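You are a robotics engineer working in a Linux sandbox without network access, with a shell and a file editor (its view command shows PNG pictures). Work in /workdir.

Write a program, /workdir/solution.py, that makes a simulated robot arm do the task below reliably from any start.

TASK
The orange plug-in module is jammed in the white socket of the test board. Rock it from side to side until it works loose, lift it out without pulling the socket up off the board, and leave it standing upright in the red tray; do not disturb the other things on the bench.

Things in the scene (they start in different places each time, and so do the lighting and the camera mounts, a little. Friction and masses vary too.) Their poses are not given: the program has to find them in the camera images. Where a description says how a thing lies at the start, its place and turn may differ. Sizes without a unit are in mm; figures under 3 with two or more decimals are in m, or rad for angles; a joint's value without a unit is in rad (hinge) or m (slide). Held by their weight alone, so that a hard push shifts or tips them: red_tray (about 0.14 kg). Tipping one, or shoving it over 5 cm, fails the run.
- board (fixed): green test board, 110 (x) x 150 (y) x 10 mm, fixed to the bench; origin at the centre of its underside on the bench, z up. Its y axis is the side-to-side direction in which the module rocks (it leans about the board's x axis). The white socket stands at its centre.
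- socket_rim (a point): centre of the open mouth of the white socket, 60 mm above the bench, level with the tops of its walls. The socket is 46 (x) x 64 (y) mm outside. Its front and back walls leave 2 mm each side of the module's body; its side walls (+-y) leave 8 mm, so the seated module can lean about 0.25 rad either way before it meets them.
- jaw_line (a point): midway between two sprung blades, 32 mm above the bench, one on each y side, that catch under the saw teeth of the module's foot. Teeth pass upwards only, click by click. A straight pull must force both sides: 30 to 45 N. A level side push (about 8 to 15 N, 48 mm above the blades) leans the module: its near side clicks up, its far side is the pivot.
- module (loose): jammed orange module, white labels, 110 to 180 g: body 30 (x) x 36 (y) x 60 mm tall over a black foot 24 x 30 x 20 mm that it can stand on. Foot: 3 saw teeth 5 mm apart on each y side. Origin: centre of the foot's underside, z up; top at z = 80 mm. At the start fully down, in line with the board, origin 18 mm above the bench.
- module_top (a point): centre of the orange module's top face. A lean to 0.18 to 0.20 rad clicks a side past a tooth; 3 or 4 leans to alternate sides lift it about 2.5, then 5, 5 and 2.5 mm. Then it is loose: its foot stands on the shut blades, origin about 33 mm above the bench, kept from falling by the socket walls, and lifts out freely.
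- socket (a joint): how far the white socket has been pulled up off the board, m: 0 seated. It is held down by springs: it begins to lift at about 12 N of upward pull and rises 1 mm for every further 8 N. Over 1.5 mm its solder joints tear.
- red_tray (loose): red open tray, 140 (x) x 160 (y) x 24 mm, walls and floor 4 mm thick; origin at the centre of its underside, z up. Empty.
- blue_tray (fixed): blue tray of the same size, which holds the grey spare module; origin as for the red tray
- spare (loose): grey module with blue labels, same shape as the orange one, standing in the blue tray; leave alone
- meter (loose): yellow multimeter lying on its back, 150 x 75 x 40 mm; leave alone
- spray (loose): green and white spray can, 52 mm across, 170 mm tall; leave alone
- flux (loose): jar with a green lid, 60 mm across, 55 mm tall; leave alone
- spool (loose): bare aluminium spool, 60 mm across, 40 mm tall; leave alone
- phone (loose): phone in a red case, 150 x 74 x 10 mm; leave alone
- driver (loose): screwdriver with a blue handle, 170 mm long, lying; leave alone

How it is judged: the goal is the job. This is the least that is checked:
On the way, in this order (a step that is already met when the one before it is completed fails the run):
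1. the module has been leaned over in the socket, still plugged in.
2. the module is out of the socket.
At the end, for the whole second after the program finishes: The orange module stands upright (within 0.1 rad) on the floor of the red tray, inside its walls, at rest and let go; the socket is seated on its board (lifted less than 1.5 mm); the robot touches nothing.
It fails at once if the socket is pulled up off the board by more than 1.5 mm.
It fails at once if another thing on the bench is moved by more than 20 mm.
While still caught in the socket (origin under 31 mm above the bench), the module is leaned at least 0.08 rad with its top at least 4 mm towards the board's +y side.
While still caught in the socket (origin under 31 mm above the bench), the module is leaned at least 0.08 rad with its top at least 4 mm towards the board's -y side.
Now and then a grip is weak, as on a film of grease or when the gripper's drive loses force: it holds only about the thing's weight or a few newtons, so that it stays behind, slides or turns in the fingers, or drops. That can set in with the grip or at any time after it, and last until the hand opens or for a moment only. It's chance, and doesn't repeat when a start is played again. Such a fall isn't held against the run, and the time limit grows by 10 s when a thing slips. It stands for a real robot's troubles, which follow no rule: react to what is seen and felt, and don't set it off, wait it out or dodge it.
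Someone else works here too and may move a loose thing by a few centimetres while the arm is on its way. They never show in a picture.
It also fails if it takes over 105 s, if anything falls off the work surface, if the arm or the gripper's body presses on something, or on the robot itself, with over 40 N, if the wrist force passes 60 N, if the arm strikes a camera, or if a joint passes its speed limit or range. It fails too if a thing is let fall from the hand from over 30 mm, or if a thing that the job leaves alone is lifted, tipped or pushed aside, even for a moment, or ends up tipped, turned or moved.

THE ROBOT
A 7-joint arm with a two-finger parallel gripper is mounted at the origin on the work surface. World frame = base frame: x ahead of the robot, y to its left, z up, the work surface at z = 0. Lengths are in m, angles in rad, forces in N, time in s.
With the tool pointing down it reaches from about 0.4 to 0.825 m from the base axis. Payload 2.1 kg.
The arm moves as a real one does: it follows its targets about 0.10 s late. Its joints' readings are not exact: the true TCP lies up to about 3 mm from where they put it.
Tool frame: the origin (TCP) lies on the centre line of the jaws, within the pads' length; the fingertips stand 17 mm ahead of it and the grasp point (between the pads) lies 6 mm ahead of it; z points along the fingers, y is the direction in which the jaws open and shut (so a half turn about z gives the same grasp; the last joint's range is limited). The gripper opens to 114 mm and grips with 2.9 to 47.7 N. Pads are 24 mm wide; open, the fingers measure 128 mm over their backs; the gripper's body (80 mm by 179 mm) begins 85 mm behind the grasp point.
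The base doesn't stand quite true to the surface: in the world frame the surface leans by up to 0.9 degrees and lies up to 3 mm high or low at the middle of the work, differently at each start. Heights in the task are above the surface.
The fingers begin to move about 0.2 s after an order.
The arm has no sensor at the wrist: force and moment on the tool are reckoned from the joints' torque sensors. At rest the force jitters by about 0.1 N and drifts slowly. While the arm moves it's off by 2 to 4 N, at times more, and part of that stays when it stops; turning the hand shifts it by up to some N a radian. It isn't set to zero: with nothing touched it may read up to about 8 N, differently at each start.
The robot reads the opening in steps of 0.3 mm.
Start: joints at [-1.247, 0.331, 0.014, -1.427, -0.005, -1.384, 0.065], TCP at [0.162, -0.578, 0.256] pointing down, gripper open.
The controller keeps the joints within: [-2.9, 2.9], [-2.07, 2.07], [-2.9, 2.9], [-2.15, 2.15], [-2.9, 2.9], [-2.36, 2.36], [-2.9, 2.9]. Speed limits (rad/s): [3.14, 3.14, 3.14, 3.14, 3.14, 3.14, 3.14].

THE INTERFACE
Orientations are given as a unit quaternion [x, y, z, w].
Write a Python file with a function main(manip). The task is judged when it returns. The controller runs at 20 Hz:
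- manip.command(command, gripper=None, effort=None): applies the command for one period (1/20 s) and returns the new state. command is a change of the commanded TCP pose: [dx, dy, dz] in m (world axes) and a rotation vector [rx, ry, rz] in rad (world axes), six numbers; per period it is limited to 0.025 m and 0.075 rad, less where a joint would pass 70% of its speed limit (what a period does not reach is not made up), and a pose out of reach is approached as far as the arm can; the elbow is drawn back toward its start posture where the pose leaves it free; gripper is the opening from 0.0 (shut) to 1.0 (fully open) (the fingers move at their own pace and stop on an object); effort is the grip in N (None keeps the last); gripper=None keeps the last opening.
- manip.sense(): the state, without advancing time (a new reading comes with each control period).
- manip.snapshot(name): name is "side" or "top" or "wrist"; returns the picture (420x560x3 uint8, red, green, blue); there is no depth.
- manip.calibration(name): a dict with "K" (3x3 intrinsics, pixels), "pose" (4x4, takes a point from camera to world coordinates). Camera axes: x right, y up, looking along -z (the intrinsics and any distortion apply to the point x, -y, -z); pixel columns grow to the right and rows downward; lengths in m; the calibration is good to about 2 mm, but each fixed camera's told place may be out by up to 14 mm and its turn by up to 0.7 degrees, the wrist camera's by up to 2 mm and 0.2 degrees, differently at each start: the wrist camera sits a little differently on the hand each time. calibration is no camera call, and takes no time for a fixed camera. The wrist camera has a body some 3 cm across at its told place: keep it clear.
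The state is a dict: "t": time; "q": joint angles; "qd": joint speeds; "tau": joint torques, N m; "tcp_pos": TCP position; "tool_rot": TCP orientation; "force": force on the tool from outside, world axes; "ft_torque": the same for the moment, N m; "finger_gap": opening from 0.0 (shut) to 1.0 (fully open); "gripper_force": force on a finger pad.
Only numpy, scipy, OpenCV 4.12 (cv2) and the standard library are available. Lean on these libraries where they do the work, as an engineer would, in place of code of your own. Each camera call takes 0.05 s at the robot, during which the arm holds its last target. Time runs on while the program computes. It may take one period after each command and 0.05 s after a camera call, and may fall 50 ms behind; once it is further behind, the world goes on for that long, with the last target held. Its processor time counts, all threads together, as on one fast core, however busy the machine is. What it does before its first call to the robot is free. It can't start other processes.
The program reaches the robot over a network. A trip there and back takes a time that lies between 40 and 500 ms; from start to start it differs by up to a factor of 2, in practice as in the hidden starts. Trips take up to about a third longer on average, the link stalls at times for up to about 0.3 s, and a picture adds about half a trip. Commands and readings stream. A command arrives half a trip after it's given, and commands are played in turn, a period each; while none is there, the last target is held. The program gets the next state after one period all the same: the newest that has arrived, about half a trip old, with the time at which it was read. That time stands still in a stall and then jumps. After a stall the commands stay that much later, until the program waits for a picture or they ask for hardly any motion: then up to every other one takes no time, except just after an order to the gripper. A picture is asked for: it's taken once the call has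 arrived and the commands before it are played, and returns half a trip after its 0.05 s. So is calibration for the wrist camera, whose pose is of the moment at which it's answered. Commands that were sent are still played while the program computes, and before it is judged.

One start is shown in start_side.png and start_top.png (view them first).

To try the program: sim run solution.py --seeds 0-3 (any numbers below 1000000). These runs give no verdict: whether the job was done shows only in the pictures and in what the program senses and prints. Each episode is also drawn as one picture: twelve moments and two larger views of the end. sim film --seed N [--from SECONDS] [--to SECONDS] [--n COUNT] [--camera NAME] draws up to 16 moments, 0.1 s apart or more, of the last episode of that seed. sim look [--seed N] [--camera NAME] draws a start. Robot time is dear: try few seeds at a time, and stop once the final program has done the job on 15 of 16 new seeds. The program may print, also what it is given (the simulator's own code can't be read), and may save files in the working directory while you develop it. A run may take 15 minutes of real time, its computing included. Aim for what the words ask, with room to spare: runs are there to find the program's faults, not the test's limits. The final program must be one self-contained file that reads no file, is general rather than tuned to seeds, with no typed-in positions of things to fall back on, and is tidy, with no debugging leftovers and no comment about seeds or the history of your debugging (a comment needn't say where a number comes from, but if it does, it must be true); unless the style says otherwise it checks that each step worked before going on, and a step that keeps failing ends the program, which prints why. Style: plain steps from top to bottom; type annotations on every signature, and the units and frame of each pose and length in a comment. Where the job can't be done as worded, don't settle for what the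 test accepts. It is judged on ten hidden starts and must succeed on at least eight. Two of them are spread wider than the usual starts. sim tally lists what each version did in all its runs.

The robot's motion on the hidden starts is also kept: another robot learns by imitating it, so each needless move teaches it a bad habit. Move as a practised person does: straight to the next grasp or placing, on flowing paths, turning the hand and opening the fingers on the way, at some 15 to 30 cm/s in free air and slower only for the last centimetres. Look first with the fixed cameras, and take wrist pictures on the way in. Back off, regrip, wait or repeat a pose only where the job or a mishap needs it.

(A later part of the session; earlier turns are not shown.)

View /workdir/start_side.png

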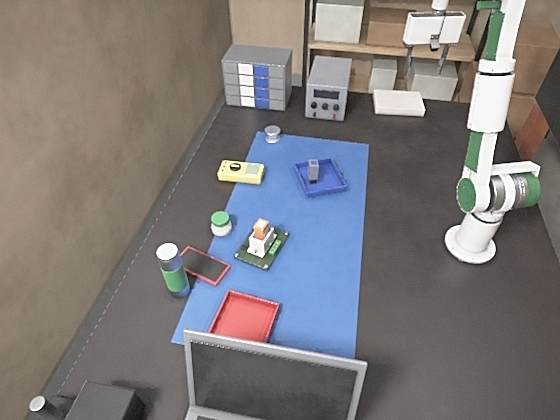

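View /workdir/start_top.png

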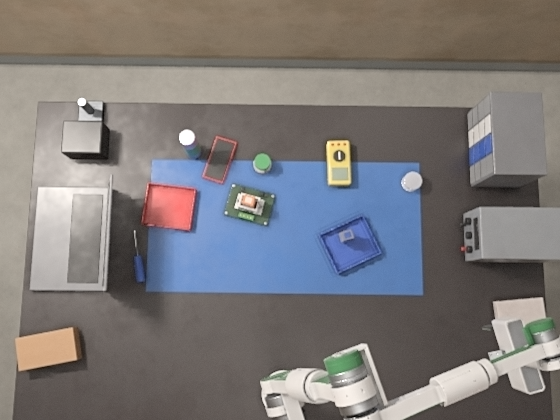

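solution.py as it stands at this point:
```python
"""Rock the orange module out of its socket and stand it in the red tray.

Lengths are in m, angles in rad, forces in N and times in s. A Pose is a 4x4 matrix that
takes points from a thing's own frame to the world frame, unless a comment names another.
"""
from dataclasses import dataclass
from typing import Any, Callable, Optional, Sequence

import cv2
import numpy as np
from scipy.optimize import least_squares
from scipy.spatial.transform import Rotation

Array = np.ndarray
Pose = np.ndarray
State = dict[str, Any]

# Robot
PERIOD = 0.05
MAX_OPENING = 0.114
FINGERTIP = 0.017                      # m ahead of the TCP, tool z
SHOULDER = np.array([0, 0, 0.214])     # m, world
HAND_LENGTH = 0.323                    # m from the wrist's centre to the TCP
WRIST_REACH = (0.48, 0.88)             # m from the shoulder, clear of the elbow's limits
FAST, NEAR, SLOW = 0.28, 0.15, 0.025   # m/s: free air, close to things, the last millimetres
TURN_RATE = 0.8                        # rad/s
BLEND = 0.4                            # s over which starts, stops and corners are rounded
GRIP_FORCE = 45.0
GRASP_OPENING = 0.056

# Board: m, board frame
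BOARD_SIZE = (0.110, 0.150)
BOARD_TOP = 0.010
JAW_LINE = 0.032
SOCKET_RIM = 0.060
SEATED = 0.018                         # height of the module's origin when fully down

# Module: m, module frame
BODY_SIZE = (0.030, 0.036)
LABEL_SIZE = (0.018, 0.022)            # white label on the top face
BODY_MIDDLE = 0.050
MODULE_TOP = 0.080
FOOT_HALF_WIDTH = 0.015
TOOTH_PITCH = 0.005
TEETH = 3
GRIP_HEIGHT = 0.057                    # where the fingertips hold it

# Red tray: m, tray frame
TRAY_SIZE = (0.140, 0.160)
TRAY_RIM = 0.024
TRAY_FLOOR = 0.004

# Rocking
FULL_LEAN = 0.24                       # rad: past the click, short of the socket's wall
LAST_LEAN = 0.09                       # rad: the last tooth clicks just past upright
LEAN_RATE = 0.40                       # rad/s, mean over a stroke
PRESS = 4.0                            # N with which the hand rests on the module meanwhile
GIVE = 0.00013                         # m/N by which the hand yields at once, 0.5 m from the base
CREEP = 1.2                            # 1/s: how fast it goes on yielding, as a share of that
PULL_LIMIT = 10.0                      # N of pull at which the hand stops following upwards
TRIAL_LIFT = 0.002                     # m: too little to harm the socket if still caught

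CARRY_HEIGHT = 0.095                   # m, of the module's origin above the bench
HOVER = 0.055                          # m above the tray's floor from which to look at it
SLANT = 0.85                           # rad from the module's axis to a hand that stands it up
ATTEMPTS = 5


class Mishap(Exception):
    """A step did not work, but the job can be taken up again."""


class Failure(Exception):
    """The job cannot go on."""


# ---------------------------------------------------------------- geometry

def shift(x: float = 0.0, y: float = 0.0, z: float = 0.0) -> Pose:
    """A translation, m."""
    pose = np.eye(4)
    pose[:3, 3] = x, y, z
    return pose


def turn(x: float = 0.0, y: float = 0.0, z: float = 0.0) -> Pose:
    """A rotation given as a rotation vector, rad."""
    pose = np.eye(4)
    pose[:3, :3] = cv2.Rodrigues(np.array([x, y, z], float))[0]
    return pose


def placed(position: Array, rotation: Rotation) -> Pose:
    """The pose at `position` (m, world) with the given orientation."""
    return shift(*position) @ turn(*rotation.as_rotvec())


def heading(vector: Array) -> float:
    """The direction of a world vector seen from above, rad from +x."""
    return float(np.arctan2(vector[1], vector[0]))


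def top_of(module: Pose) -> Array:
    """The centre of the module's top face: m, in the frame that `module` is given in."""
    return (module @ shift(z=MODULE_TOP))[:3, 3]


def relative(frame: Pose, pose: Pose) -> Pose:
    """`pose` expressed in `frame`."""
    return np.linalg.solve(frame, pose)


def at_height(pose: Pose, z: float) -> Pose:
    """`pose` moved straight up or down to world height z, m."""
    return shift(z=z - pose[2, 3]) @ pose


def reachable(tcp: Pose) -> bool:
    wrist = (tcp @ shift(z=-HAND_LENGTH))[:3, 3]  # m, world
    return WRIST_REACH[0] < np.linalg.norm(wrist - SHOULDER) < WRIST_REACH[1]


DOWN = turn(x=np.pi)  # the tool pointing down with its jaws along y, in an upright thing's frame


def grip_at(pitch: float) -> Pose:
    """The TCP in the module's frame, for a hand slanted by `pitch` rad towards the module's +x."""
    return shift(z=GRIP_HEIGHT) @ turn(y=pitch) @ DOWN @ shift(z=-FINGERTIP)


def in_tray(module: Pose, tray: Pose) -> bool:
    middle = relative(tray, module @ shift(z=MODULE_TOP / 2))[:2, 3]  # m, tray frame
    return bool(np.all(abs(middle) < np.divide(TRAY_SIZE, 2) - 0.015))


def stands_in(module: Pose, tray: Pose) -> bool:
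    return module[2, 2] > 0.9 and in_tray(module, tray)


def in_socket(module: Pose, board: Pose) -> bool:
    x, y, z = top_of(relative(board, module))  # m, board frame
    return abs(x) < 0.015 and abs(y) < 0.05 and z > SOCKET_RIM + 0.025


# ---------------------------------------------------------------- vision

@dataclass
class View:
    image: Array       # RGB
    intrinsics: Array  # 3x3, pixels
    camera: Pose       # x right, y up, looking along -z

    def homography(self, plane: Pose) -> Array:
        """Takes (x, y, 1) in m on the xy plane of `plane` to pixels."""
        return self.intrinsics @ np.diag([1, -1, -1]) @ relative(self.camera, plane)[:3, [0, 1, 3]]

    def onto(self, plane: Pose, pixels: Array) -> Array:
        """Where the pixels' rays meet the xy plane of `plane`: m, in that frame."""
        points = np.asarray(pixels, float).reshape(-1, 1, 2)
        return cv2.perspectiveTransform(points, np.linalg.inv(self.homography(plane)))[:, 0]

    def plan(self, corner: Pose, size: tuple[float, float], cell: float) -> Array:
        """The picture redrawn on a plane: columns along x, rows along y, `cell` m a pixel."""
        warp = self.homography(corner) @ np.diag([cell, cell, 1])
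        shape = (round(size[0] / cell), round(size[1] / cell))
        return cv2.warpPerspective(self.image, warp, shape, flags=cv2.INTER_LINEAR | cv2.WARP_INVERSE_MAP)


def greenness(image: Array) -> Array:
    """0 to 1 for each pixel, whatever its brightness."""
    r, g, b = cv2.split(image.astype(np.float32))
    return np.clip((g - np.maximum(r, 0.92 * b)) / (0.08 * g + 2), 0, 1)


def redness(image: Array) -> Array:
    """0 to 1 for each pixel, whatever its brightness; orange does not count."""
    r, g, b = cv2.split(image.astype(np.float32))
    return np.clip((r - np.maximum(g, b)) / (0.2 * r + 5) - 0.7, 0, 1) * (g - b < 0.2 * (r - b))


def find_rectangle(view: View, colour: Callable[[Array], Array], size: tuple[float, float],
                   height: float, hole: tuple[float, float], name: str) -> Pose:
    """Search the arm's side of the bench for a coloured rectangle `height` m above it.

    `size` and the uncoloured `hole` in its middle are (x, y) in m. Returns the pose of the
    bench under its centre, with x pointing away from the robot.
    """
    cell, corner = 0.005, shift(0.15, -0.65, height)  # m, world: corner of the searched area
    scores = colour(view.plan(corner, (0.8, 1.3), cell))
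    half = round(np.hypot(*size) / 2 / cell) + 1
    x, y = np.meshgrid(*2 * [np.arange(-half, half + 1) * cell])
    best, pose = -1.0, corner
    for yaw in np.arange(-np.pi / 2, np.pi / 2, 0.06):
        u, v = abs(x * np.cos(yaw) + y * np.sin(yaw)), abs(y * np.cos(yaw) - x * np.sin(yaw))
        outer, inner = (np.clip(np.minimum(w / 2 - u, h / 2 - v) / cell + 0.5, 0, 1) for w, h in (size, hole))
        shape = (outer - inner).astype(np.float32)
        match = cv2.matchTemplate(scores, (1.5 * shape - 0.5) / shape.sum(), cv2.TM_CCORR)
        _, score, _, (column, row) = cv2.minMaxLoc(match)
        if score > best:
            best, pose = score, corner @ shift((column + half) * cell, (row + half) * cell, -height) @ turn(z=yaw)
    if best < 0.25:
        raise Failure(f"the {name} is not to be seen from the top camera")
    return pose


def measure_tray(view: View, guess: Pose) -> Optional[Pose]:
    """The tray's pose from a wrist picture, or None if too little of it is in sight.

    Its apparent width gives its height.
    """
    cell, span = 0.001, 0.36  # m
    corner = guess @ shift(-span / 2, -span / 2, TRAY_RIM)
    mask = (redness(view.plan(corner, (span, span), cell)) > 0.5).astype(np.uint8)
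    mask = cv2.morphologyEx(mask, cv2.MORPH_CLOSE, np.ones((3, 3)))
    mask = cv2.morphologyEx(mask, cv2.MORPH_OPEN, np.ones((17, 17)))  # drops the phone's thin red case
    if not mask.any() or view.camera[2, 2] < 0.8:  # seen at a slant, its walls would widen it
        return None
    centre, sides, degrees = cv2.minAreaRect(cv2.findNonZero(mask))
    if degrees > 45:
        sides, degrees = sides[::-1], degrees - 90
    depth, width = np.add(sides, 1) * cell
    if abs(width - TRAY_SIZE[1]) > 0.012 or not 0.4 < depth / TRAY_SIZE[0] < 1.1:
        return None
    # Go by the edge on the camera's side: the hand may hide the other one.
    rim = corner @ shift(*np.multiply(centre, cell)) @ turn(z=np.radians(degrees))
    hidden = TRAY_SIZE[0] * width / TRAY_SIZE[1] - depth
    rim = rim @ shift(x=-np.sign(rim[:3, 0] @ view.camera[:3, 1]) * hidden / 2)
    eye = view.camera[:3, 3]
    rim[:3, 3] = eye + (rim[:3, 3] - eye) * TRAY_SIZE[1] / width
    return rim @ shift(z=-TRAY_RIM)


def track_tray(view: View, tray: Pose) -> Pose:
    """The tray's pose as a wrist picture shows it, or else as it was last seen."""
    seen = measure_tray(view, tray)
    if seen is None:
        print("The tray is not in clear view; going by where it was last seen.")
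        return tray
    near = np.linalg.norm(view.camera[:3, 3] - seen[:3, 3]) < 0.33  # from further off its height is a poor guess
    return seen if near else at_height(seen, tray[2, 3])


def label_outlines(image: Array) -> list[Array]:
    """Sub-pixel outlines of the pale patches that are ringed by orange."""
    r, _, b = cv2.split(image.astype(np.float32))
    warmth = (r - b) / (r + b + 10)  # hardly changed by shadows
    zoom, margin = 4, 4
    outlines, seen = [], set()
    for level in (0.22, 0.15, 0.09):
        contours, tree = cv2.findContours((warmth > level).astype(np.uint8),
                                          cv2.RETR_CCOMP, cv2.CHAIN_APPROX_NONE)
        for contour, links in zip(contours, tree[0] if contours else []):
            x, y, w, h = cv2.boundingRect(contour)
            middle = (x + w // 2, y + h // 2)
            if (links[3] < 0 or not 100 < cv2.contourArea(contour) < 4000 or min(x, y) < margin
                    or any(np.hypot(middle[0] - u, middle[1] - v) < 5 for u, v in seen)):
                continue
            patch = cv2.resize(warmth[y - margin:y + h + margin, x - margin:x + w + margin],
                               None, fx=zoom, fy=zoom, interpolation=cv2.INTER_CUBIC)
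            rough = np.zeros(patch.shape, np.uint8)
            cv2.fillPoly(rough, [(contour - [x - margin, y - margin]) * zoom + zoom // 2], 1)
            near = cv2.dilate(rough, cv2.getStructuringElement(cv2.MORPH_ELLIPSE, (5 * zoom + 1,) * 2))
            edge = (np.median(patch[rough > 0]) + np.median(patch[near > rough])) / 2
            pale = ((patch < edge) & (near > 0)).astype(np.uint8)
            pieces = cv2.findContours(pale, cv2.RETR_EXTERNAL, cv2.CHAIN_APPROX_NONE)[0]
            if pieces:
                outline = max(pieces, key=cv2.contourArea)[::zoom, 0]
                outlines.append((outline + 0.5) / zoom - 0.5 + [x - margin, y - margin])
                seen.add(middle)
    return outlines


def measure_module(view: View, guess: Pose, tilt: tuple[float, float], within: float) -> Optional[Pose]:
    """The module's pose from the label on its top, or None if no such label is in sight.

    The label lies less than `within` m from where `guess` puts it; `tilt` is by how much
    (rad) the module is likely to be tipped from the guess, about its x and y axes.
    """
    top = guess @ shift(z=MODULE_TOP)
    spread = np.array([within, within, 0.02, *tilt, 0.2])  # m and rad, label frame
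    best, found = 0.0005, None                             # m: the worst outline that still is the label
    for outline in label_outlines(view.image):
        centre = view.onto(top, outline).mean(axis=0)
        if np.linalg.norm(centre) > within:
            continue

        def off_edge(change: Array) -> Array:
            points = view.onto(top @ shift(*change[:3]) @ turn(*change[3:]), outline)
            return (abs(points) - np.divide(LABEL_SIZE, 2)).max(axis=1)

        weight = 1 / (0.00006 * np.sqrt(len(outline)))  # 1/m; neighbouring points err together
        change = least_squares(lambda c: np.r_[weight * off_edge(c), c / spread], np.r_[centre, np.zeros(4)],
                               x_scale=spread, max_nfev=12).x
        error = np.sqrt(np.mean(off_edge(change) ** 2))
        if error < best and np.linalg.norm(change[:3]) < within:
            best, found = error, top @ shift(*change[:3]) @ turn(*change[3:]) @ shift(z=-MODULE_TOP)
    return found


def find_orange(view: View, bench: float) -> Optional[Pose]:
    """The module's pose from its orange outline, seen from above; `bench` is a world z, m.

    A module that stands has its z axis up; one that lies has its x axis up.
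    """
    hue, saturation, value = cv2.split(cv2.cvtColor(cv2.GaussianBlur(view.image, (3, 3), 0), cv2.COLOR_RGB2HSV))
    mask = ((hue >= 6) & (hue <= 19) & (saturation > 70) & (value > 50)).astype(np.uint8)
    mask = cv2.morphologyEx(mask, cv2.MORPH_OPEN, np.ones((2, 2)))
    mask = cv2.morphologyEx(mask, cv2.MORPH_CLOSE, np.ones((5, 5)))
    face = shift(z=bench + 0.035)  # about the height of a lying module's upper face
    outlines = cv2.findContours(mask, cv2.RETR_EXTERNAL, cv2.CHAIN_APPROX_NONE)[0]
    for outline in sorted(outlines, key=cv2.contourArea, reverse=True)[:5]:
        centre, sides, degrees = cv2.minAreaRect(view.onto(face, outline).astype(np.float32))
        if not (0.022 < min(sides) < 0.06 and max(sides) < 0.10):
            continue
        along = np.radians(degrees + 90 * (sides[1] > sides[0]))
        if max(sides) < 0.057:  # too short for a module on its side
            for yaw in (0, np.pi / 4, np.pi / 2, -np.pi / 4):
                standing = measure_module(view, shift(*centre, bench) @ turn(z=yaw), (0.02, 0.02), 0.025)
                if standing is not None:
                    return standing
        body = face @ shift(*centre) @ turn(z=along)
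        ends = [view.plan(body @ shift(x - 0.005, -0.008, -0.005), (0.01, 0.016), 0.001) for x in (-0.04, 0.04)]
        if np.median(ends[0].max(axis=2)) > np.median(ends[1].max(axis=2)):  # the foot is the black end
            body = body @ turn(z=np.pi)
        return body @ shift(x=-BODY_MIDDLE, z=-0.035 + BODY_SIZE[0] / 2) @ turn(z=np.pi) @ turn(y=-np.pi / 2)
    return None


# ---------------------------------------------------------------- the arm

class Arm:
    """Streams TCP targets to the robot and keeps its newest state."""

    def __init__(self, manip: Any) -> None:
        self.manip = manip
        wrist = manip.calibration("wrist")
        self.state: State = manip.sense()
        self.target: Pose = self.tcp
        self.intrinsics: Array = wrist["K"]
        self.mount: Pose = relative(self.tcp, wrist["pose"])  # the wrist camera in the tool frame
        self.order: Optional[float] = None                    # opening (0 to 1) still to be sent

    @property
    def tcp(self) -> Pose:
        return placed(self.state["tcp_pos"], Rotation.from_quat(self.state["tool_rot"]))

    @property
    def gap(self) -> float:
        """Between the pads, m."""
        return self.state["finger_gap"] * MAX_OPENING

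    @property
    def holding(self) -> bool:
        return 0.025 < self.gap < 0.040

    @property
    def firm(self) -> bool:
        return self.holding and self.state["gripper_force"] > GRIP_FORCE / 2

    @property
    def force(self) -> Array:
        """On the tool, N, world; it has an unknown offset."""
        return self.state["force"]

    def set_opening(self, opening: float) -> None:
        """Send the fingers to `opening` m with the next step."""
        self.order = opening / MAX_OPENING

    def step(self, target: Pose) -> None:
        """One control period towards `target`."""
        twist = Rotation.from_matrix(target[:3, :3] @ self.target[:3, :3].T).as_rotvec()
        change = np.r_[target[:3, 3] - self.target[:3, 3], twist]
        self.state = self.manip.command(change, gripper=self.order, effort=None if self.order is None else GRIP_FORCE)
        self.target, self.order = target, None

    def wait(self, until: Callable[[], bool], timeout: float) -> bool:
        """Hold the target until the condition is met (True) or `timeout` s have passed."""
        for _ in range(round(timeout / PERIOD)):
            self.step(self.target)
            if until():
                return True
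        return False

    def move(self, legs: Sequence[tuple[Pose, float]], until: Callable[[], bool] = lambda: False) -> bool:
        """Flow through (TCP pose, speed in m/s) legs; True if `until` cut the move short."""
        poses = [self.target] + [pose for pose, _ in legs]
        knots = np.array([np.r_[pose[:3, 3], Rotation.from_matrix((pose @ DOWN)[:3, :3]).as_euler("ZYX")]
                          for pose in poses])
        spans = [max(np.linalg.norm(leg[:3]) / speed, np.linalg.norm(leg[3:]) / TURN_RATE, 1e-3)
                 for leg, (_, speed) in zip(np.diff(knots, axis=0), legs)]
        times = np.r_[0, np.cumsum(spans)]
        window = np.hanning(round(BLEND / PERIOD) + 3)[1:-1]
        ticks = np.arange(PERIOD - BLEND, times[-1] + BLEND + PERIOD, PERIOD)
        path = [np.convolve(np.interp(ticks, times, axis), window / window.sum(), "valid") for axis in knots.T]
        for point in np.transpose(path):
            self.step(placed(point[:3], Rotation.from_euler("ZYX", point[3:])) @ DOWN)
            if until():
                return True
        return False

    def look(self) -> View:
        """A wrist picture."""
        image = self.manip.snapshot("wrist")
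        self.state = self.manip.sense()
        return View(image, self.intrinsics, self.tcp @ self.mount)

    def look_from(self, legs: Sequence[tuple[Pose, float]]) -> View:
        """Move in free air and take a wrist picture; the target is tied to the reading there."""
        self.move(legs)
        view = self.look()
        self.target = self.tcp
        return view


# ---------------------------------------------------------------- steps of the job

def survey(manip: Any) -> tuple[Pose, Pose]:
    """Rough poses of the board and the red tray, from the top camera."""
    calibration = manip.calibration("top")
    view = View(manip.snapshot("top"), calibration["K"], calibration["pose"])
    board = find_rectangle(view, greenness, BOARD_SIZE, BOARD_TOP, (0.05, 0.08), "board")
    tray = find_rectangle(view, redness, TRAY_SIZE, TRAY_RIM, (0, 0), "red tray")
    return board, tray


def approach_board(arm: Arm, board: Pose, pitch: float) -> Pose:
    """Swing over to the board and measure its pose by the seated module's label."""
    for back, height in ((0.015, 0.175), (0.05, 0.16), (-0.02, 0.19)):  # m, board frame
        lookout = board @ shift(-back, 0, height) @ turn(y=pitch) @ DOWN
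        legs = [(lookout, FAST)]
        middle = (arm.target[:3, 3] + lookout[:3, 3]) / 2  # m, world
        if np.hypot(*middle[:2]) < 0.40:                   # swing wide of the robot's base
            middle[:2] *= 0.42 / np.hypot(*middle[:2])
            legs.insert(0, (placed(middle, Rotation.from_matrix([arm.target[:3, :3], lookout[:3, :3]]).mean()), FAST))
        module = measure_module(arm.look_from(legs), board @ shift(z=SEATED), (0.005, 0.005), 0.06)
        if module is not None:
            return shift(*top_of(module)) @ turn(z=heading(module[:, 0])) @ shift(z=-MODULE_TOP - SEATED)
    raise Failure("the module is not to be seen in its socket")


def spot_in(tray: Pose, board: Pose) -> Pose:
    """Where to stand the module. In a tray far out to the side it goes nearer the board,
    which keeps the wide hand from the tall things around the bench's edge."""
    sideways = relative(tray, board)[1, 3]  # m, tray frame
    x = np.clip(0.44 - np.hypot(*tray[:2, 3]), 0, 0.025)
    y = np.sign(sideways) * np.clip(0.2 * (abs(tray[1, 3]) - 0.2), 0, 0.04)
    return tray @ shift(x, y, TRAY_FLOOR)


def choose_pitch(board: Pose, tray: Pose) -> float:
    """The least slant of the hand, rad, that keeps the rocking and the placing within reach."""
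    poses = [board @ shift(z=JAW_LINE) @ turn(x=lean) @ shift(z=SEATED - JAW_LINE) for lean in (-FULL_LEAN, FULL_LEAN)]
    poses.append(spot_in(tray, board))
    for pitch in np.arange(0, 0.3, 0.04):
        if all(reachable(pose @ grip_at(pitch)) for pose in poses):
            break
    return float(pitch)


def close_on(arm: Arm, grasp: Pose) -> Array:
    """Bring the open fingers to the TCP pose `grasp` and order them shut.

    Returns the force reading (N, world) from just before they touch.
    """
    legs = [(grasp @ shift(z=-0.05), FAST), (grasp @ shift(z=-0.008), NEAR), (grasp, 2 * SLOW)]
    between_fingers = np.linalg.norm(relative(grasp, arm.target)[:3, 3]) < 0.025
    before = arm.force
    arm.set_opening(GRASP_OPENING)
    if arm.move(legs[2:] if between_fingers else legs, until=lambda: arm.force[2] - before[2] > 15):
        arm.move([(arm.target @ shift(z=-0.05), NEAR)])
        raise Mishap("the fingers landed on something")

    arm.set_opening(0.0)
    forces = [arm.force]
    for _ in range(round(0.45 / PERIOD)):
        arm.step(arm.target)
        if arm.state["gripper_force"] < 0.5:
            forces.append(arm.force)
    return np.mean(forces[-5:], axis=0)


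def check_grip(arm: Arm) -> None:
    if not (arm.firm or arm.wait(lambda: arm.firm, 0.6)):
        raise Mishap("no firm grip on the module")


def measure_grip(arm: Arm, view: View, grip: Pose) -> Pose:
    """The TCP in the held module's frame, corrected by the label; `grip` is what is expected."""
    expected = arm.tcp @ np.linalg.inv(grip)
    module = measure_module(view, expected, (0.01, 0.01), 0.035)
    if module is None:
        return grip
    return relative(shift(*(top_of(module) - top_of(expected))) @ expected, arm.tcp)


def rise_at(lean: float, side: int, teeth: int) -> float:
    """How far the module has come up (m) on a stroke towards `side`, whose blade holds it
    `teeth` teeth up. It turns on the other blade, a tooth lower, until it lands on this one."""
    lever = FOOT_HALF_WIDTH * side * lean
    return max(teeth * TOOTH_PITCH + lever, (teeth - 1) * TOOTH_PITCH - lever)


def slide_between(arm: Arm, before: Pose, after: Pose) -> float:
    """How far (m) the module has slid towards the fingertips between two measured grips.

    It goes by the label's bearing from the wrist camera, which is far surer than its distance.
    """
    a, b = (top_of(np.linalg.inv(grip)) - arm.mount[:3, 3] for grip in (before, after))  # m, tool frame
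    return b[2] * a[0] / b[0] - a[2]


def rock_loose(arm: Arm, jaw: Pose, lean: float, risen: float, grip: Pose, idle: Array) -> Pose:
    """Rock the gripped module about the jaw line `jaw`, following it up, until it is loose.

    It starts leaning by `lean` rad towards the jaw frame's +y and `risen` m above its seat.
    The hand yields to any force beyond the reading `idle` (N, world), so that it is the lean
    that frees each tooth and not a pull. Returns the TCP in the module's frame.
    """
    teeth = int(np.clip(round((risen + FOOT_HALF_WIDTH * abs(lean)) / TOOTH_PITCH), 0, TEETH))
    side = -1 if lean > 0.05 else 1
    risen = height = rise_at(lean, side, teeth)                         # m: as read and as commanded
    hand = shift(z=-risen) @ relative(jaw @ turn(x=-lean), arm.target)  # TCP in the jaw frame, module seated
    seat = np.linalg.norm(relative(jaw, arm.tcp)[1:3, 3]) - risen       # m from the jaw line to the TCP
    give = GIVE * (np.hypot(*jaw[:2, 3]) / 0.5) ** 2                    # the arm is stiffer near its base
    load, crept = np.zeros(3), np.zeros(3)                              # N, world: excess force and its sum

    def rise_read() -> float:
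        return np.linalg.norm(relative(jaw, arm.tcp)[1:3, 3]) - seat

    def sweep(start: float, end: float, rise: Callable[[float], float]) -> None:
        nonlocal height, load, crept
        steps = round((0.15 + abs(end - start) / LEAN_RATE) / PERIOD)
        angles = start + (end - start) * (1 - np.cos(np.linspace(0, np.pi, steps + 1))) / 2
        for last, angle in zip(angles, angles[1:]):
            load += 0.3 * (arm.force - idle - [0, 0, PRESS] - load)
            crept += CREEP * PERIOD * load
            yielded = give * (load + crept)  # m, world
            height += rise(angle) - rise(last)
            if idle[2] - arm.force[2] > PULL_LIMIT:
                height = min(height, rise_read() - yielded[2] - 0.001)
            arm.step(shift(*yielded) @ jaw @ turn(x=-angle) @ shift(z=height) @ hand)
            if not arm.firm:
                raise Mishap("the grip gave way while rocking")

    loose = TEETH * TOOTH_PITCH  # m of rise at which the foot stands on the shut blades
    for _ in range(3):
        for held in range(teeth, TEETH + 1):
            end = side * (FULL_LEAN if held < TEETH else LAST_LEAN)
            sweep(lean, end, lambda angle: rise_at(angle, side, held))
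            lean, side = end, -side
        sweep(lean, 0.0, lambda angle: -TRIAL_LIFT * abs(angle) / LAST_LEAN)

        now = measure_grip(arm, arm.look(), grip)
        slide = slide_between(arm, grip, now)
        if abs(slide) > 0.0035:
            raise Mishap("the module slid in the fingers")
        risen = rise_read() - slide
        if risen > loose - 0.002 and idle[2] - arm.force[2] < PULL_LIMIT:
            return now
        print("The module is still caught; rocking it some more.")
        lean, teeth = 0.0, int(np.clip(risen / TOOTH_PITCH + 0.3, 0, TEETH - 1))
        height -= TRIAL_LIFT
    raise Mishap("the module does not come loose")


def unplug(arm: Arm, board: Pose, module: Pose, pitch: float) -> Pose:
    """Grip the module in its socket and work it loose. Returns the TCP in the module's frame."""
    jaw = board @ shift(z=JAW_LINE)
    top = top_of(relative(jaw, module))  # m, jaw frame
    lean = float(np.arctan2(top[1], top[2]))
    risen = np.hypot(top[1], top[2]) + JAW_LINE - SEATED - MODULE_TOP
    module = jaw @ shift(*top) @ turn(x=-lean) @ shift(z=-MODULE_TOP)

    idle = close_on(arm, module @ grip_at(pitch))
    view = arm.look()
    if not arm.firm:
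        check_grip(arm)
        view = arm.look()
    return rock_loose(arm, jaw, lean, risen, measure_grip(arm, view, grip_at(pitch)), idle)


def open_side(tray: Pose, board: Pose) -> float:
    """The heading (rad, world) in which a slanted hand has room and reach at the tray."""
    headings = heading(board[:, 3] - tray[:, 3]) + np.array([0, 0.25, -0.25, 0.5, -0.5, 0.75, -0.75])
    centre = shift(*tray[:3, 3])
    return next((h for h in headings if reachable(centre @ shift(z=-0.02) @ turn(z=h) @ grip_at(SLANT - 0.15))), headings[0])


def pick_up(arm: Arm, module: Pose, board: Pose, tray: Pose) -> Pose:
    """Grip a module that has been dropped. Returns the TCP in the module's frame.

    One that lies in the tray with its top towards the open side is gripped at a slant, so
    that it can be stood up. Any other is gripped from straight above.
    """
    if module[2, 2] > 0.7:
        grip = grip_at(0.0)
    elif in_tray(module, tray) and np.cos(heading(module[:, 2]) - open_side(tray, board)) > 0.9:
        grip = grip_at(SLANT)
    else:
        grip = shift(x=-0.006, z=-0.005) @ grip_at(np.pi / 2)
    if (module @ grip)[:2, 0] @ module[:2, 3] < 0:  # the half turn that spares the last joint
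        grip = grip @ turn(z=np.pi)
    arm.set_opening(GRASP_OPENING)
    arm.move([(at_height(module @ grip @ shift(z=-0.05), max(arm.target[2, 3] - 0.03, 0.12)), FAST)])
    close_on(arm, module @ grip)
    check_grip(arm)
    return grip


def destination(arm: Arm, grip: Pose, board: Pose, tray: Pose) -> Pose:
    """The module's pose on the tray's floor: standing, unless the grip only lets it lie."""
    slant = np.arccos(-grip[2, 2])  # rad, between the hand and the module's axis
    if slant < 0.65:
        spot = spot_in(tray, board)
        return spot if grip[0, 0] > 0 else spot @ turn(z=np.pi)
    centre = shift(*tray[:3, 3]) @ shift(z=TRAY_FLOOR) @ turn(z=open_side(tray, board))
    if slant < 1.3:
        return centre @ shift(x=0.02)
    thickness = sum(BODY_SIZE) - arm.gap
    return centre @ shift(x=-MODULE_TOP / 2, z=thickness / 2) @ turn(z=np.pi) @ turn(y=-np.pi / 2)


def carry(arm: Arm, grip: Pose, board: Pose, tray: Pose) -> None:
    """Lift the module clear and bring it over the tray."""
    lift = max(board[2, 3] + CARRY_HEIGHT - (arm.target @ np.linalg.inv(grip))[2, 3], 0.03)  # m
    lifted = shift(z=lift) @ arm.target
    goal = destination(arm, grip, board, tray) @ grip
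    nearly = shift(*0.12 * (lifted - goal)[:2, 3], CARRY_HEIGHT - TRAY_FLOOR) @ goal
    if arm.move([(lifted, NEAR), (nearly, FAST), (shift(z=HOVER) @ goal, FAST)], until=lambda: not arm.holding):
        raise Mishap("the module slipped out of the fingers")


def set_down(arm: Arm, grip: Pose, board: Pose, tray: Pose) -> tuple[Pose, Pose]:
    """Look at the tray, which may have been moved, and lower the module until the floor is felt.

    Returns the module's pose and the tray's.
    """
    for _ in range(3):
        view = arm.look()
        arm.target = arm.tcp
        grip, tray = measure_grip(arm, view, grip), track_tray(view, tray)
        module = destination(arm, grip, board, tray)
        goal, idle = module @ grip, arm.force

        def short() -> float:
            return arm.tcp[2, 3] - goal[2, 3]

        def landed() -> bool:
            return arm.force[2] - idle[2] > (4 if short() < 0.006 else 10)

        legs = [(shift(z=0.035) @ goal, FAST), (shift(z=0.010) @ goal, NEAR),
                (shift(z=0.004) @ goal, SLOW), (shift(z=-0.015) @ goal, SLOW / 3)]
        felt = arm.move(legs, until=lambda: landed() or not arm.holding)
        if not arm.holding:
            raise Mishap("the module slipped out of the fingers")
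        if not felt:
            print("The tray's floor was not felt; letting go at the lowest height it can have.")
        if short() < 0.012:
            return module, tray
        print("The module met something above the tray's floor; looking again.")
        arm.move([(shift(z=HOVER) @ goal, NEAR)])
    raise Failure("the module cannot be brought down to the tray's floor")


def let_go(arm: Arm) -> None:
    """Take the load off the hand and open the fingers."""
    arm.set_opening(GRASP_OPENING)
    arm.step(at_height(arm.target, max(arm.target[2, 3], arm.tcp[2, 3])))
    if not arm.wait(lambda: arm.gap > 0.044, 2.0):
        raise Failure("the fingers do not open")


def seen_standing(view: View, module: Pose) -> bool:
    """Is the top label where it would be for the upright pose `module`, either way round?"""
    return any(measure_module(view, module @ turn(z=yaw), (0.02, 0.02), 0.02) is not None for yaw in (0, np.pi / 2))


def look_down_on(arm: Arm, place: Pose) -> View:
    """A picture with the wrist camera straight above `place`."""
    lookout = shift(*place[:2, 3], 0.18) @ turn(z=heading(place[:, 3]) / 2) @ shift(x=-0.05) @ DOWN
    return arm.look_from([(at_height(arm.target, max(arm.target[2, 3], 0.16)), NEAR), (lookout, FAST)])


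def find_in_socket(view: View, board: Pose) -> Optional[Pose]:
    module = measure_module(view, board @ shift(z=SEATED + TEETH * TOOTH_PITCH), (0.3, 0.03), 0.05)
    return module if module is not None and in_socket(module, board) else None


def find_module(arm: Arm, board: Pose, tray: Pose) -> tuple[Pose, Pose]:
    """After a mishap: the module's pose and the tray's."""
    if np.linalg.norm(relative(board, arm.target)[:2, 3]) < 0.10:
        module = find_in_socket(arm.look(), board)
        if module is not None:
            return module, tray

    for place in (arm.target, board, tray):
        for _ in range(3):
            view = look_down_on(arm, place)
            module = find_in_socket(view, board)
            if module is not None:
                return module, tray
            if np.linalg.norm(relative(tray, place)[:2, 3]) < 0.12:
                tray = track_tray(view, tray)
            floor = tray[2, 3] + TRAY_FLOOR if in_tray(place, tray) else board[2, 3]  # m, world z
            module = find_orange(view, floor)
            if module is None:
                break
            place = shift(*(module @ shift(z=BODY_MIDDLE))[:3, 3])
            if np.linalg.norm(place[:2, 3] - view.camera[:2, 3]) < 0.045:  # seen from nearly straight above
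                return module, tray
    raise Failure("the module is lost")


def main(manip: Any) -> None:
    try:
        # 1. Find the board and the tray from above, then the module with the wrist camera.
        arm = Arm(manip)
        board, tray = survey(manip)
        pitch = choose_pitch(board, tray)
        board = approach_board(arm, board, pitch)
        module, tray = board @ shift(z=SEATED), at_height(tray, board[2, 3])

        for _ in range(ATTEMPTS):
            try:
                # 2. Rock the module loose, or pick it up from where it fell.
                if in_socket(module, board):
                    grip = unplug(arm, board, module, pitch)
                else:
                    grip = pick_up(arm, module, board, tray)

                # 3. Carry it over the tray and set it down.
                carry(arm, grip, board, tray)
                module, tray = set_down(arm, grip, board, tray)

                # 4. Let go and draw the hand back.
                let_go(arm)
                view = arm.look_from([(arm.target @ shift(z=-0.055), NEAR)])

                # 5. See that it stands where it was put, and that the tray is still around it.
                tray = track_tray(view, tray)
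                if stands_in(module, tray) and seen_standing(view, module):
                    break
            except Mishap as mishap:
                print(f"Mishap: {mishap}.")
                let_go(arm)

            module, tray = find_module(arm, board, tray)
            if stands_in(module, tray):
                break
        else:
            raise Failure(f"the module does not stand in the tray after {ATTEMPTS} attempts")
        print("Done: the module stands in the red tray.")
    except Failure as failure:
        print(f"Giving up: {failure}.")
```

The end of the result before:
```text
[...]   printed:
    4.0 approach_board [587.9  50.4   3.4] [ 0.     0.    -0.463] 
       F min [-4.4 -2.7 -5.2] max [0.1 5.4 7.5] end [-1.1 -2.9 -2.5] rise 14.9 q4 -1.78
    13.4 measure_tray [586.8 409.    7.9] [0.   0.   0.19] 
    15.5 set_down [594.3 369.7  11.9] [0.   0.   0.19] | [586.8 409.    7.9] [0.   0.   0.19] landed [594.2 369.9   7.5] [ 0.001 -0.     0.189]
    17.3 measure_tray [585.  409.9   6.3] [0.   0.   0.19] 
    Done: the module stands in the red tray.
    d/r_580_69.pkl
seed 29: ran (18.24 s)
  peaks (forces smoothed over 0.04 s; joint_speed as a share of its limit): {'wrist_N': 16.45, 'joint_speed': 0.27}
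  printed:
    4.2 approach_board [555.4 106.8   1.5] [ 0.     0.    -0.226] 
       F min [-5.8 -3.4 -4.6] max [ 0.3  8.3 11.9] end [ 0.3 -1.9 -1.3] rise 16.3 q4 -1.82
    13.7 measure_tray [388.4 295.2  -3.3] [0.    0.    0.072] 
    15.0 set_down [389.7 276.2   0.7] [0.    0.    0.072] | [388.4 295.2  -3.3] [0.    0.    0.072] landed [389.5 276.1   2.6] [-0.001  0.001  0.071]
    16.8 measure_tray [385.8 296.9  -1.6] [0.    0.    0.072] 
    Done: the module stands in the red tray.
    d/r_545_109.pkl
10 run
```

```bash
cd /workdir; python3 -c "
import pickle
for f in ('685_79','525_-50'):
  print([repr(e[1][2,2]) for e in pickle.load(open(f'd/r_{f}.pkl','rb'))['ev'] if e[0]=='rock_loose'])"; sed -n '/^class Arm/,$p' solution.py
```

```text
['np.float64(-1.0000000000000002)']
['np.float64(-1.0000000000000002)']
class Arm:
    """Streams TCP targets to the robot and keeps its newest state."""

    def __init__(self, manip: Any) -> None:
        self.manip = manip
        wrist = manip.calibration("wrist")
        self.state: State = manip.sense()
        self.target: Pose = self.tcp
        self.intrinsics: Array = wrist["K"]
        self.mount: Pose = relative(self.tcp, wrist["pose"])  # the wrist camera in the tool frame
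        self.order: Optional[float] = None                    # opening (0 to 1) still to be sent

    @property
    def tcp(self) -> Pose:
        return placed(self.state["tcp_pos"], Rotation.from_quat(self.state["tool_rot"]))

    @property
    def gap(self) -> float:
        """Between the pads, m."""
        return self.state["finger_gap"] * MAX_OPENING

    @property
    def holding(self) -> bool:
        return 0.025 < self.gap < 0.040

    @property
    def firm(self) -> bool:
        return self.holding and self.state["gripper_force"] > GRIP_FORCE / 2

    @property
    def force(self) -> Array:
        """On the tool, N, world; it has an unknown offset."""
        return self.state["force"]

    def set_opening(self, opening: float) -> None:
        """Send the fingers to `opening` m with the next step."""
        self.order = opening / MAX_OPENING

    def step(self, target: Pose) -> None:
        """One control period towards `target`."""
        twist = Rotation.from_matrix(target[:3, :3] @ self.target[:3, :3].T).as_rotvec()
        change = np.r_[target[:3, 3] - self.target[:3, 3], twist]
        self.state = self.manip.command(change, gripper=self.order, effort=None if self.order is None else GRIP_FORCE)
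        self.target, self.order = target, None

    def wait(self, until: Callable[[], bool], timeout: float) -> bool:
        """Hold the target until the condition is met (True) or `timeout` s have passed."""
        for _ in range(round(timeout / PERIOD)):
            self.step(self.target)
            if until():
                return True
        return False

    def move(self, legs: Sequence[tuple[Pose, float]], until: Callable[[], bool] = lambda: False) -> bool:
        """Flow through (TCP pose, speed in m/s) legs; True if `until` cut the move short."""
        poses = [self.target] + [pose for pose, _ in legs]
        knots = np.array([np.r_[pose[:3, 3], Rotation.from_matrix((pose @ DOWN)[:3, :3]).as_euler("ZYX")]
                          for pose in poses])
        spans = [max(np.linalg.norm(leg[:3]) / speed, np.linalg.norm(leg[3:]) / TURN_RATE, 1e-3)
                 for leg, (_, speed) in zip(np.diff(knots, axis=0), legs)]
        times = np.r_[0, np.cumsum(spans)]
        window = np.hanning(round(BLEND / PERIOD) + 3)[1:-1]
        ticks = np.arange(PERIOD - BLEND, times[-1] + BLEND + PERIOD, PERIOD)
        path = [np.convolve(np.interp(ticks, times, axis), window / window.sum(), "valid") for axis in knots.T]
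        for point in np.transpose(path):
            self.step(placed(point[:3], Rotation.from_euler("ZYX", point[3:])) @ DOWN)
            if until():
                return True
        return False

    def look(self) -> View:
        """A wrist picture."""
        image = self.manip.snapshot("wrist")
        self.state = self.manip.sense()
        return View(image, self.intrinsics, self.tcp @ self.mount)

    def look_from(self, legs: Sequence[tuple[Pose, float]]) -> View:
        """Move in free air and take a wrist picture; the target is tied to the reading there."""
        self.move(legs)
        view = self.look()
        self.target = self.tcp
        return view


# ---------------------------------------------------------------- steps of the job

def survey(manip: Any) -> tuple[Pose, Pose]:
    """Rough poses of the board and the red tray, from the top camera."""
    calibration = manip.calibration("top")
    view = View(manip.snapshot("top"), calibration["K"], calibration["pose"])
    board = find_rectangle(view, greenness, BOARD_SIZE, BOARD_TOP, (0.05, 0.08), "board")
    tray = find_rectangle(view, redness, TRAY_SIZE, TRAY_RIM, (0, 0), "red tray")
    return board, tray


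def approach_board(arm: Arm, board: Pose, pitch: float) -> Pose:
    """Swing over to the board and measure its pose by the seated module's label."""
    for back, height in ((0.015, 0.175), (0.05, 0.16), (-0.02, 0.19)):  # m, board frame
        lookout = board @ shift(-back, 0, height) @ turn(y=pitch) @ DOWN
        legs = [(lookout, FAST)]
        middle = (arm.target[:3, 3] + lookout[:3, 3]) / 2  # m, world
        if np.hypot(*middle[:2]) < 0.40:                   # swing wide of the robot's base
            middle[:2] *= 0.42 / np.hypot(*middle[:2])
            legs.insert(0, (placed(middle, Rotation.from_matrix([arm.target[:3, :3], lookout[:3, :3]]).mean()), FAST))
        module = measure_module(arm.look_from(legs), board @ shift(z=SEATED), (0.005, 0.005), 0.06)
        if module is not None:
            return shift(*top_of(module)) @ turn(z=heading(module[:, 0])) @ shift(z=-MODULE_TOP - SEATED)
    raise Failure("the module is not to be seen in its socket")


def spot_in(tray: Pose, board: Pose) -> Pose:
    """Where to stand the module. In a tray far out to the side it goes nearer the board,
    which keeps the wide hand from the tall things around the bench's edge."""
    sideways = relative(tray, board)[1, 3]  # m, tray frame
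    x = np.clip(0.44 - np.hypot(*tray[:2, 3]), 0, 0.025)
    y = np.sign(sideways) * np.clip(0.2 * (abs(tray[1, 3]) - 0.2), 0, 0.04)
    return tray @ shift(x, y, TRAY_FLOOR)


def choose_pitch(board: Pose, tray: Pose) -> float:
    """The least slant of the hand, rad, that keeps the rocking and the placing within reach."""
    poses = [board @ shift(z=JAW_LINE) @ turn(x=lean) @ shift(z=SEATED - JAW_LINE) for lean in (-FULL_LEAN, FULL_LEAN)]
    poses.append(spot_in(tray, board))
    for pitch in np.arange(0, 0.3, 0.04):
        if all(reachable(pose @ grip_at(pitch)) for pose in poses):
            break
    return float(pitch)


def close_on(arm: Arm, grasp: Pose) -> Array:
    """Bring the open fingers to the TCP pose `grasp` and order them shut.

    Returns the force reading (N, world) from just before they touch.
    """
    legs = [(grasp @ shift(z=-0.05), FAST), (grasp @ shift(z=-0.008), NEAR), (grasp, 2 * SLOW)]
    between_fingers = np.linalg.norm(relative(grasp, arm.target)[:3, 3]) < 0.025
    before = arm.force
    arm.set_opening(GRASP_OPENING)
    if arm.move(legs[2:] if between_fingers else legs, until=lambda: arm.force[2] - before[2] > 15):
        arm.move([(arm.target @ shift(z=-0.05), NEAR)])
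        raise Mishap("the fingers landed on something")

    arm.set_opening(0.0)
    forces = [arm.force]
    for _ in range(round(0.45 / PERIOD)):
        arm.step(arm.target)
        if arm.state["gripper_force"] < 0.5:
            forces.append(arm.force)
    return np.mean(forces[-5:], axis=0)


def check_grip(arm: Arm) -> None:
    if not (arm.firm or arm.wait(lambda: arm.firm, 0.6)):
        raise Mishap("no firm grip on the module")


def measure_grip(arm: Arm, view: View, grip: Pose) -> Pose:
    """The TCP in the held module's frame, corrected by the label; `grip` is what is expected."""
    expected = arm.tcp @ np.linalg.inv(grip)
    module = measure_module(view, expected, (0.01, 0.01), 0.035)
    if module is None:
        return grip
    return relative(shift(*(top_of(module) - top_of(expected))) @ expected, arm.tcp)


def rise_at(lean: float, side: int, teeth: int) -> float:
    """How far the module has come up (m) on a stroke towards `side`, whose blade holds it
    `teeth` teeth up. It turns on the other blade, a tooth lower, until it lands on this one."""
    lever = FOOT_HALF_WIDTH * side * lean
    return max(teeth * TOOTH_PITCH + lever, (teeth - 1) * TOOTH_PITCH - lever)


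def slide_between(arm: Arm, before: Pose, after: Pose) -> float:
    """How far (m) the module has slid towards the fingertips between two measured grips.

    It goes by the label's bearing from the wrist camera, which is far surer than its distance.
    """
    a, b = (top_of(np.linalg.inv(grip)) - arm.mount[:3, 3] for grip in (before, after))  # m, tool frame
    return b[2] * a[0] / b[0] - a[2]


def rock_loose(arm: Arm, jaw: Pose, lean: float, risen: float, grip: Pose, idle: Array) -> Pose:
    """Rock the gripped module about the jaw line `jaw`, following it up, until it is loose.

    It starts leaning by `lean` rad towards the jaw frame's +y and `risen` m above its seat.
    The hand yields to any force beyond the reading `idle` (N, world), so that it is the lean
    that frees each tooth and not a pull. Returns the TCP in the module's frame.
    """
    teeth = int(np.clip(round((risen + FOOT_HALF_WIDTH * abs(lean)) / TOOTH_PITCH), 0, TEETH))
    side = -1 if lean > 0.05 else 1
    risen = height = rise_at(lean, side, teeth)                         # m: as read and as commanded
    hand = shift(z=-risen) @ relative(jaw @ turn(x=-lean), arm.target)  # TCP in the jaw frame, module seated
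    seat = np.linalg.norm(relative(jaw, arm.tcp)[1:3, 3]) - risen       # m from the jaw line to the TCP
    give = GIVE * (np.hypot(*jaw[:2, 3]) / 0.5) ** 2                    # the arm is stiffer near its base
    load, crept = np.zeros(3), np.zeros(3)                              # N, world: excess force and its sum

    def rise_read() -> float:
        return np.linalg.norm(relative(jaw, arm.tcp)[1:3, 3]) - seat

    def sweep(start: float, end: float, rise: Callable[[float], float]) -> None:
        nonlocal height, load, crept
        steps = round((0.15 + abs(end - start) / LEAN_RATE) / PERIOD)
        angles = start + (end - start) * (1 - np.cos(np.linspace(0, np.pi, steps + 1))) / 2
        for last, angle in zip(angles, angles[1:]):
            load += 0.3 * (arm.force - idle - [0, 0, PRESS] - load)
            crept += CREEP * PERIOD * load
            yielded = give * (load + crept)  # m, world
            height += rise(angle) - rise(last)
            if idle[2] - arm.force[2] > PULL_LIMIT:
                height = min(height, rise_read() - yielded[2] - 0.001)
            arm.step(shift(*yielded) @ jaw @ turn(x=-angle) @ shift(z=height) @ hand)
            if not arm.firm:
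                raise Mishap("the grip gave way while rocking")

    loose = TEETH * TOOTH_PITCH  # m of rise at which the foot stands on the shut blades
    for _ in range(3):
        for held in range(teeth, TEETH + 1):
            end = side * (FULL_LEAN if held < TEETH else LAST_LEAN)
            sweep(lean, end, lambda angle: rise_at(angle, side, held))
            lean, side = end, -side
        sweep(lean, 0.0, lambda angle: -TRIAL_LIFT * abs(angle) / LAST_LEAN)

        now = measure_grip(arm, arm.look(), grip)
        slide = slide_between(arm, grip, now)
        if abs(slide) > 0.0035:
            raise Mishap("the module slid in the fingers")
        risen = rise_read() - slide
        if risen > loose - 0.002 and idle[2] - arm.force[2] < PULL_LIMIT:
            return now
        print("The module is still caught; rocking it some more.")
        lean, teeth = 0.0, int(np.clip(risen / TOOTH_PITCH + 0.3, 0, TEETH - 1))
        height -= TRIAL_LIFT
    raise Mishap("the module does not come loose")


def unplug(arm: Arm, board: Pose, module: Pose, pitch: float) -> Pose:
    """Grip the module in its socket and work it loose. Returns the TCP in the module's frame."""
    jaw = board @ shift(z=JAW_LINE)
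    top = top_of(relative(jaw, module))  # m, jaw frame
    lean = float(np.arctan2(top[1], top[2]))
    risen = np.hypot(top[1], top[2]) + JAW_LINE - SEATED - MODULE_TOP
    module = jaw @ shift(*top) @ turn(x=-lean) @ shift(z=-MODULE_TOP)

    idle = close_on(arm, module @ grip_at(pitch))
    view = arm.look()
    if not arm.firm:
        check_grip(arm)
        view = arm.look()
    return rock_loose(arm, jaw, lean, risen, measure_grip(arm, view, grip_at(pitch)), idle)


def open_side(tray: Pose, board: Pose) -> float:
    """The heading (rad, world) in which a slanted hand has room and reach at the tray."""
    headings = heading(board[:, 3] - tray[:, 3]) + np.array([0, 0.25, -0.25, 0.5, -0.5, 0.75, -0.75])
    centre = shift(*tray[:3, 3])
    return next((h for h in headings if reachable(centre @ shift(z=-0.02) @ turn(z=h) @ grip_at(SLANT - 0.15))), headings[0])


def pick_up(arm: Arm, module: Pose, board: Pose, tray: Pose) -> Pose:
    """Grip a module that has been dropped. Returns the TCP in the module's frame.

    One that lies in the tray with its top towards the open side is gripped at a slant, so
    that it can be stood up. Any other is gripped from straight above.
    """
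    if module[2, 2] > 0.7:
        grip = grip_at(0.0)
    elif in_tray(module, tray) and np.cos(heading(module[:, 2]) - open_side(tray, board)) > 0.9:
        grip = grip_at(SLANT)
    else:
        grip = shift(x=-0.006, z=-0.005) @ grip_at(np.pi / 2)
    if (module @ grip)[:2, 0] @ module[:2, 3] < 0:  # the half turn that spares the last joint
        grip = grip @ turn(z=np.pi)
    arm.set_opening(GRASP_OPENING)
    arm.move([(at_height(module @ grip @ shift(z=-0.05), max(arm.target[2, 3] - 0.03, 0.12)), FAST)])
    close_on(arm, module @ grip)
    check_grip(arm)
    return grip


def destination(arm: Arm, grip: Pose, board: Pose, tray: Pose) -> Pose:
    """The module's pose on the tray's floor: standing, unless the grip only lets it lie."""
    slant = np.arccos(-grip[2, 2])  # rad, between the hand and the module's axis
    if slant < 0.65:
        spot = spot_in(tray, board)
        return spot if grip[0, 0] > 0 else spot @ turn(z=np.pi)
    centre = shift(*tray[:3, 3]) @ shift(z=TRAY_FLOOR) @ turn(z=open_side(tray, board))
    if slant < 1.3:
        return centre @ shift(x=0.02)
    thickness = sum(BODY_SIZE) - arm.gap
    return centre @ shift(x=-MODULE_TOP / 2, z=thickness / 2) @ turn(z=np.pi) @ turn(y=-np.pi / 2)


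def carry(arm: Arm, grip: Pose, board: Pose, tray: Pose) -> None:
    """Lift the module clear and bring it over the tray."""
    lift = max(board[2, 3] + CARRY_HEIGHT - (arm.target @ np.linalg.inv(grip))[2, 3], 0.03)  # m
    lifted = shift(z=lift) @ arm.target
    goal = destination(arm, grip, board, tray) @ grip
    nearly = shift(*0.12 * (lifted - goal)[:2, 3], CARRY_HEIGHT - TRAY_FLOOR) @ goal
    if arm.move([(lifted, NEAR), (nearly, FAST), (shift(z=HOVER) @ goal, FAST)], until=lambda: not arm.holding):
        raise Mishap("the module slipped out of the fingers")


def set_down(arm: Arm, grip: Pose, board: Pose, tray: Pose) -> tuple[Pose, Pose]:
    """Look at the tray, which may have been moved, and lower the module until the floor is felt.

    Returns the module's pose and the tray's.
    """
    for _ in range(3):
        view = arm.look()
        arm.target = arm.tcp
        grip, tray = measure_grip(arm, view, grip), track_tray(view, tray)
        module = destination(arm, grip, board, tray)
        goal, idle = module @ grip, arm.force

        def short() -> float:
            return arm.tcp[2, 3] - goal[2, 3]

        def landed() -> bool:
            return arm.force[2] - idle[2] > (4 if short() < 0.006 else 10)

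        legs = [(shift(z=0.035) @ goal, FAST), (shift(z=0.010) @ goal, NEAR),
                (shift(z=0.004) @ goal, SLOW), (shift(z=-0.015) @ goal, SLOW / 3)]
        felt = arm.move(legs, until=lambda: landed() or not arm.holding)
        if not arm.holding:
            raise Mishap("the module slipped out of the fingers")
        if not felt:
            print("The tray's floor was not felt; letting go at the lowest height it can have.")
        if short() < 0.012:
            return module, tray
        print("The module met something above the tray's floor; looking again.")
        arm.move([(shift(z=HOVER) @ goal, NEAR)])
    raise Failure("the module cannot be brought down to the tray's floor")


def let_go(arm: Arm) -> None:
    """Take the load off the hand and open the fingers."""
    arm.set_opening(GRASP_OPENING)
    arm.step(at_height(arm.target, max(arm.target[2, 3], arm.tcp[2, 3])))
    if not arm.wait(lambda: arm.gap > 0.044, 2.0):
        raise Failure("the fingers do not open")


def seen_standing(view: View, module: Pose) -> bool:
    """Is the top label where it would be for the upright pose `module`, either way round?"""
    return any(measure_module(view, module @ turn(z=yaw), (0.02, 0.02), 0.02) is not None for yaw in (0, np.pi / 2))


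def look_down_on(arm: Arm, place: Pose) -> View:
    """A picture with the wrist camera straight above `place`."""
    lookout = shift(*place[:2, 3], 0.18) @ turn(z=heading(place[:, 3]) / 2) @ shift(x=-0.05) @ DOWN
    return arm.look_from([(at_height(arm.target, max(arm.target[2, 3], 0.16)), NEAR), (lookout, FAST)])


def find_in_socket(view: View, board: Pose) -> Optional[Pose]:
    module = measure_module(view, board @ shift(z=SEATED + TEETH * TOOTH_PITCH), (0.3, 0.03), 0.05)
    return module if module is not None and in_socket(module, board) else None


def find_module(arm: Arm, board: Pose, tray: Pose) -> tuple[Pose, Pose]:
    """After a mishap: the module's pose and the tray's."""
    if np.linalg.norm(relative(board, arm.target)[:2, 3]) < 0.10:
        module = find_in_socket(arm.look(), board)
        if module is not None:
            return module, tray

    for place in (arm.target, board, tray):
        for _ in range(3):
            view = look_down_on(arm, place)
            module = find_in_socket(view, board)
            if module is not None:
                return module, tray
            if np.linalg.norm(relative(tray, place)[:2, 3]) < 0.12:
                tray = track_tray(view, tray)
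            floor = tray[2, 3] + TRAY_FLOOR if in_tray(place, tray) else board[2, 3]  # m, world z
            module = find_orange(view, floor)
            if module is None:
                break
            place = shift(*(module @ shift(z=BODY_MIDDLE))[:3, 3])
            if np.linalg.norm(place[:2, 3] - view.camera[:2, 3]) < 0.045:  # seen from nearly straight above
                return module, tray
    raise Failure("the module is lost")


def main(manip: Any) -> None:
    try:
        # 1. Find the board and the tray from above, then the module with the wrist camera.
        arm = Arm(manip)
        board, tray = survey(manip)
        pitch = choose_pitch(board, tray)
        board = approach_board(arm, board, pitch)
        module, tray = board @ shift(z=SEATED), at_height(tray, board[2, 3])

        for _ in range(ATTEMPTS):
            try:
                # 2. Rock the module loose, or pick it up from where it fell.
                if in_socket(module, board):
                    grip = unplug(arm, board, module, pitch)
                else:
                    grip = pick_up(arm, module, board, tray)

                # 3. Carry it over the tray and set it down.
                carry(arm, grip, board, tray)
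                module, tray = set_down(arm, grip, board, tray)

                # 4. Let go and draw the hand back.
                let_go(arm)
                view = arm.look_from([(arm.target @ shift(z=-0.055), NEAR)])

                # 5. See that it stands where it was put, and that the tray is still around it.
                tray = track_tray(view, tray)
                if stands_in(module, tray) and seen_standing(view, module):
                    break
            except Mishap as mishap:
                print(f"Mishap: {mishap}.")
                let_go(arm)

            module, tray = find_module(arm, board, tray)
            if stands_in(module, tray):
                break
        else:
            raise Failure(f"the module does not stand in the tray after {ATTEMPTS} attempts")
        print("Done: the module stands in the red tray.")
    except Failure as failure:
        print(f"Giving up: {failure}.")
```

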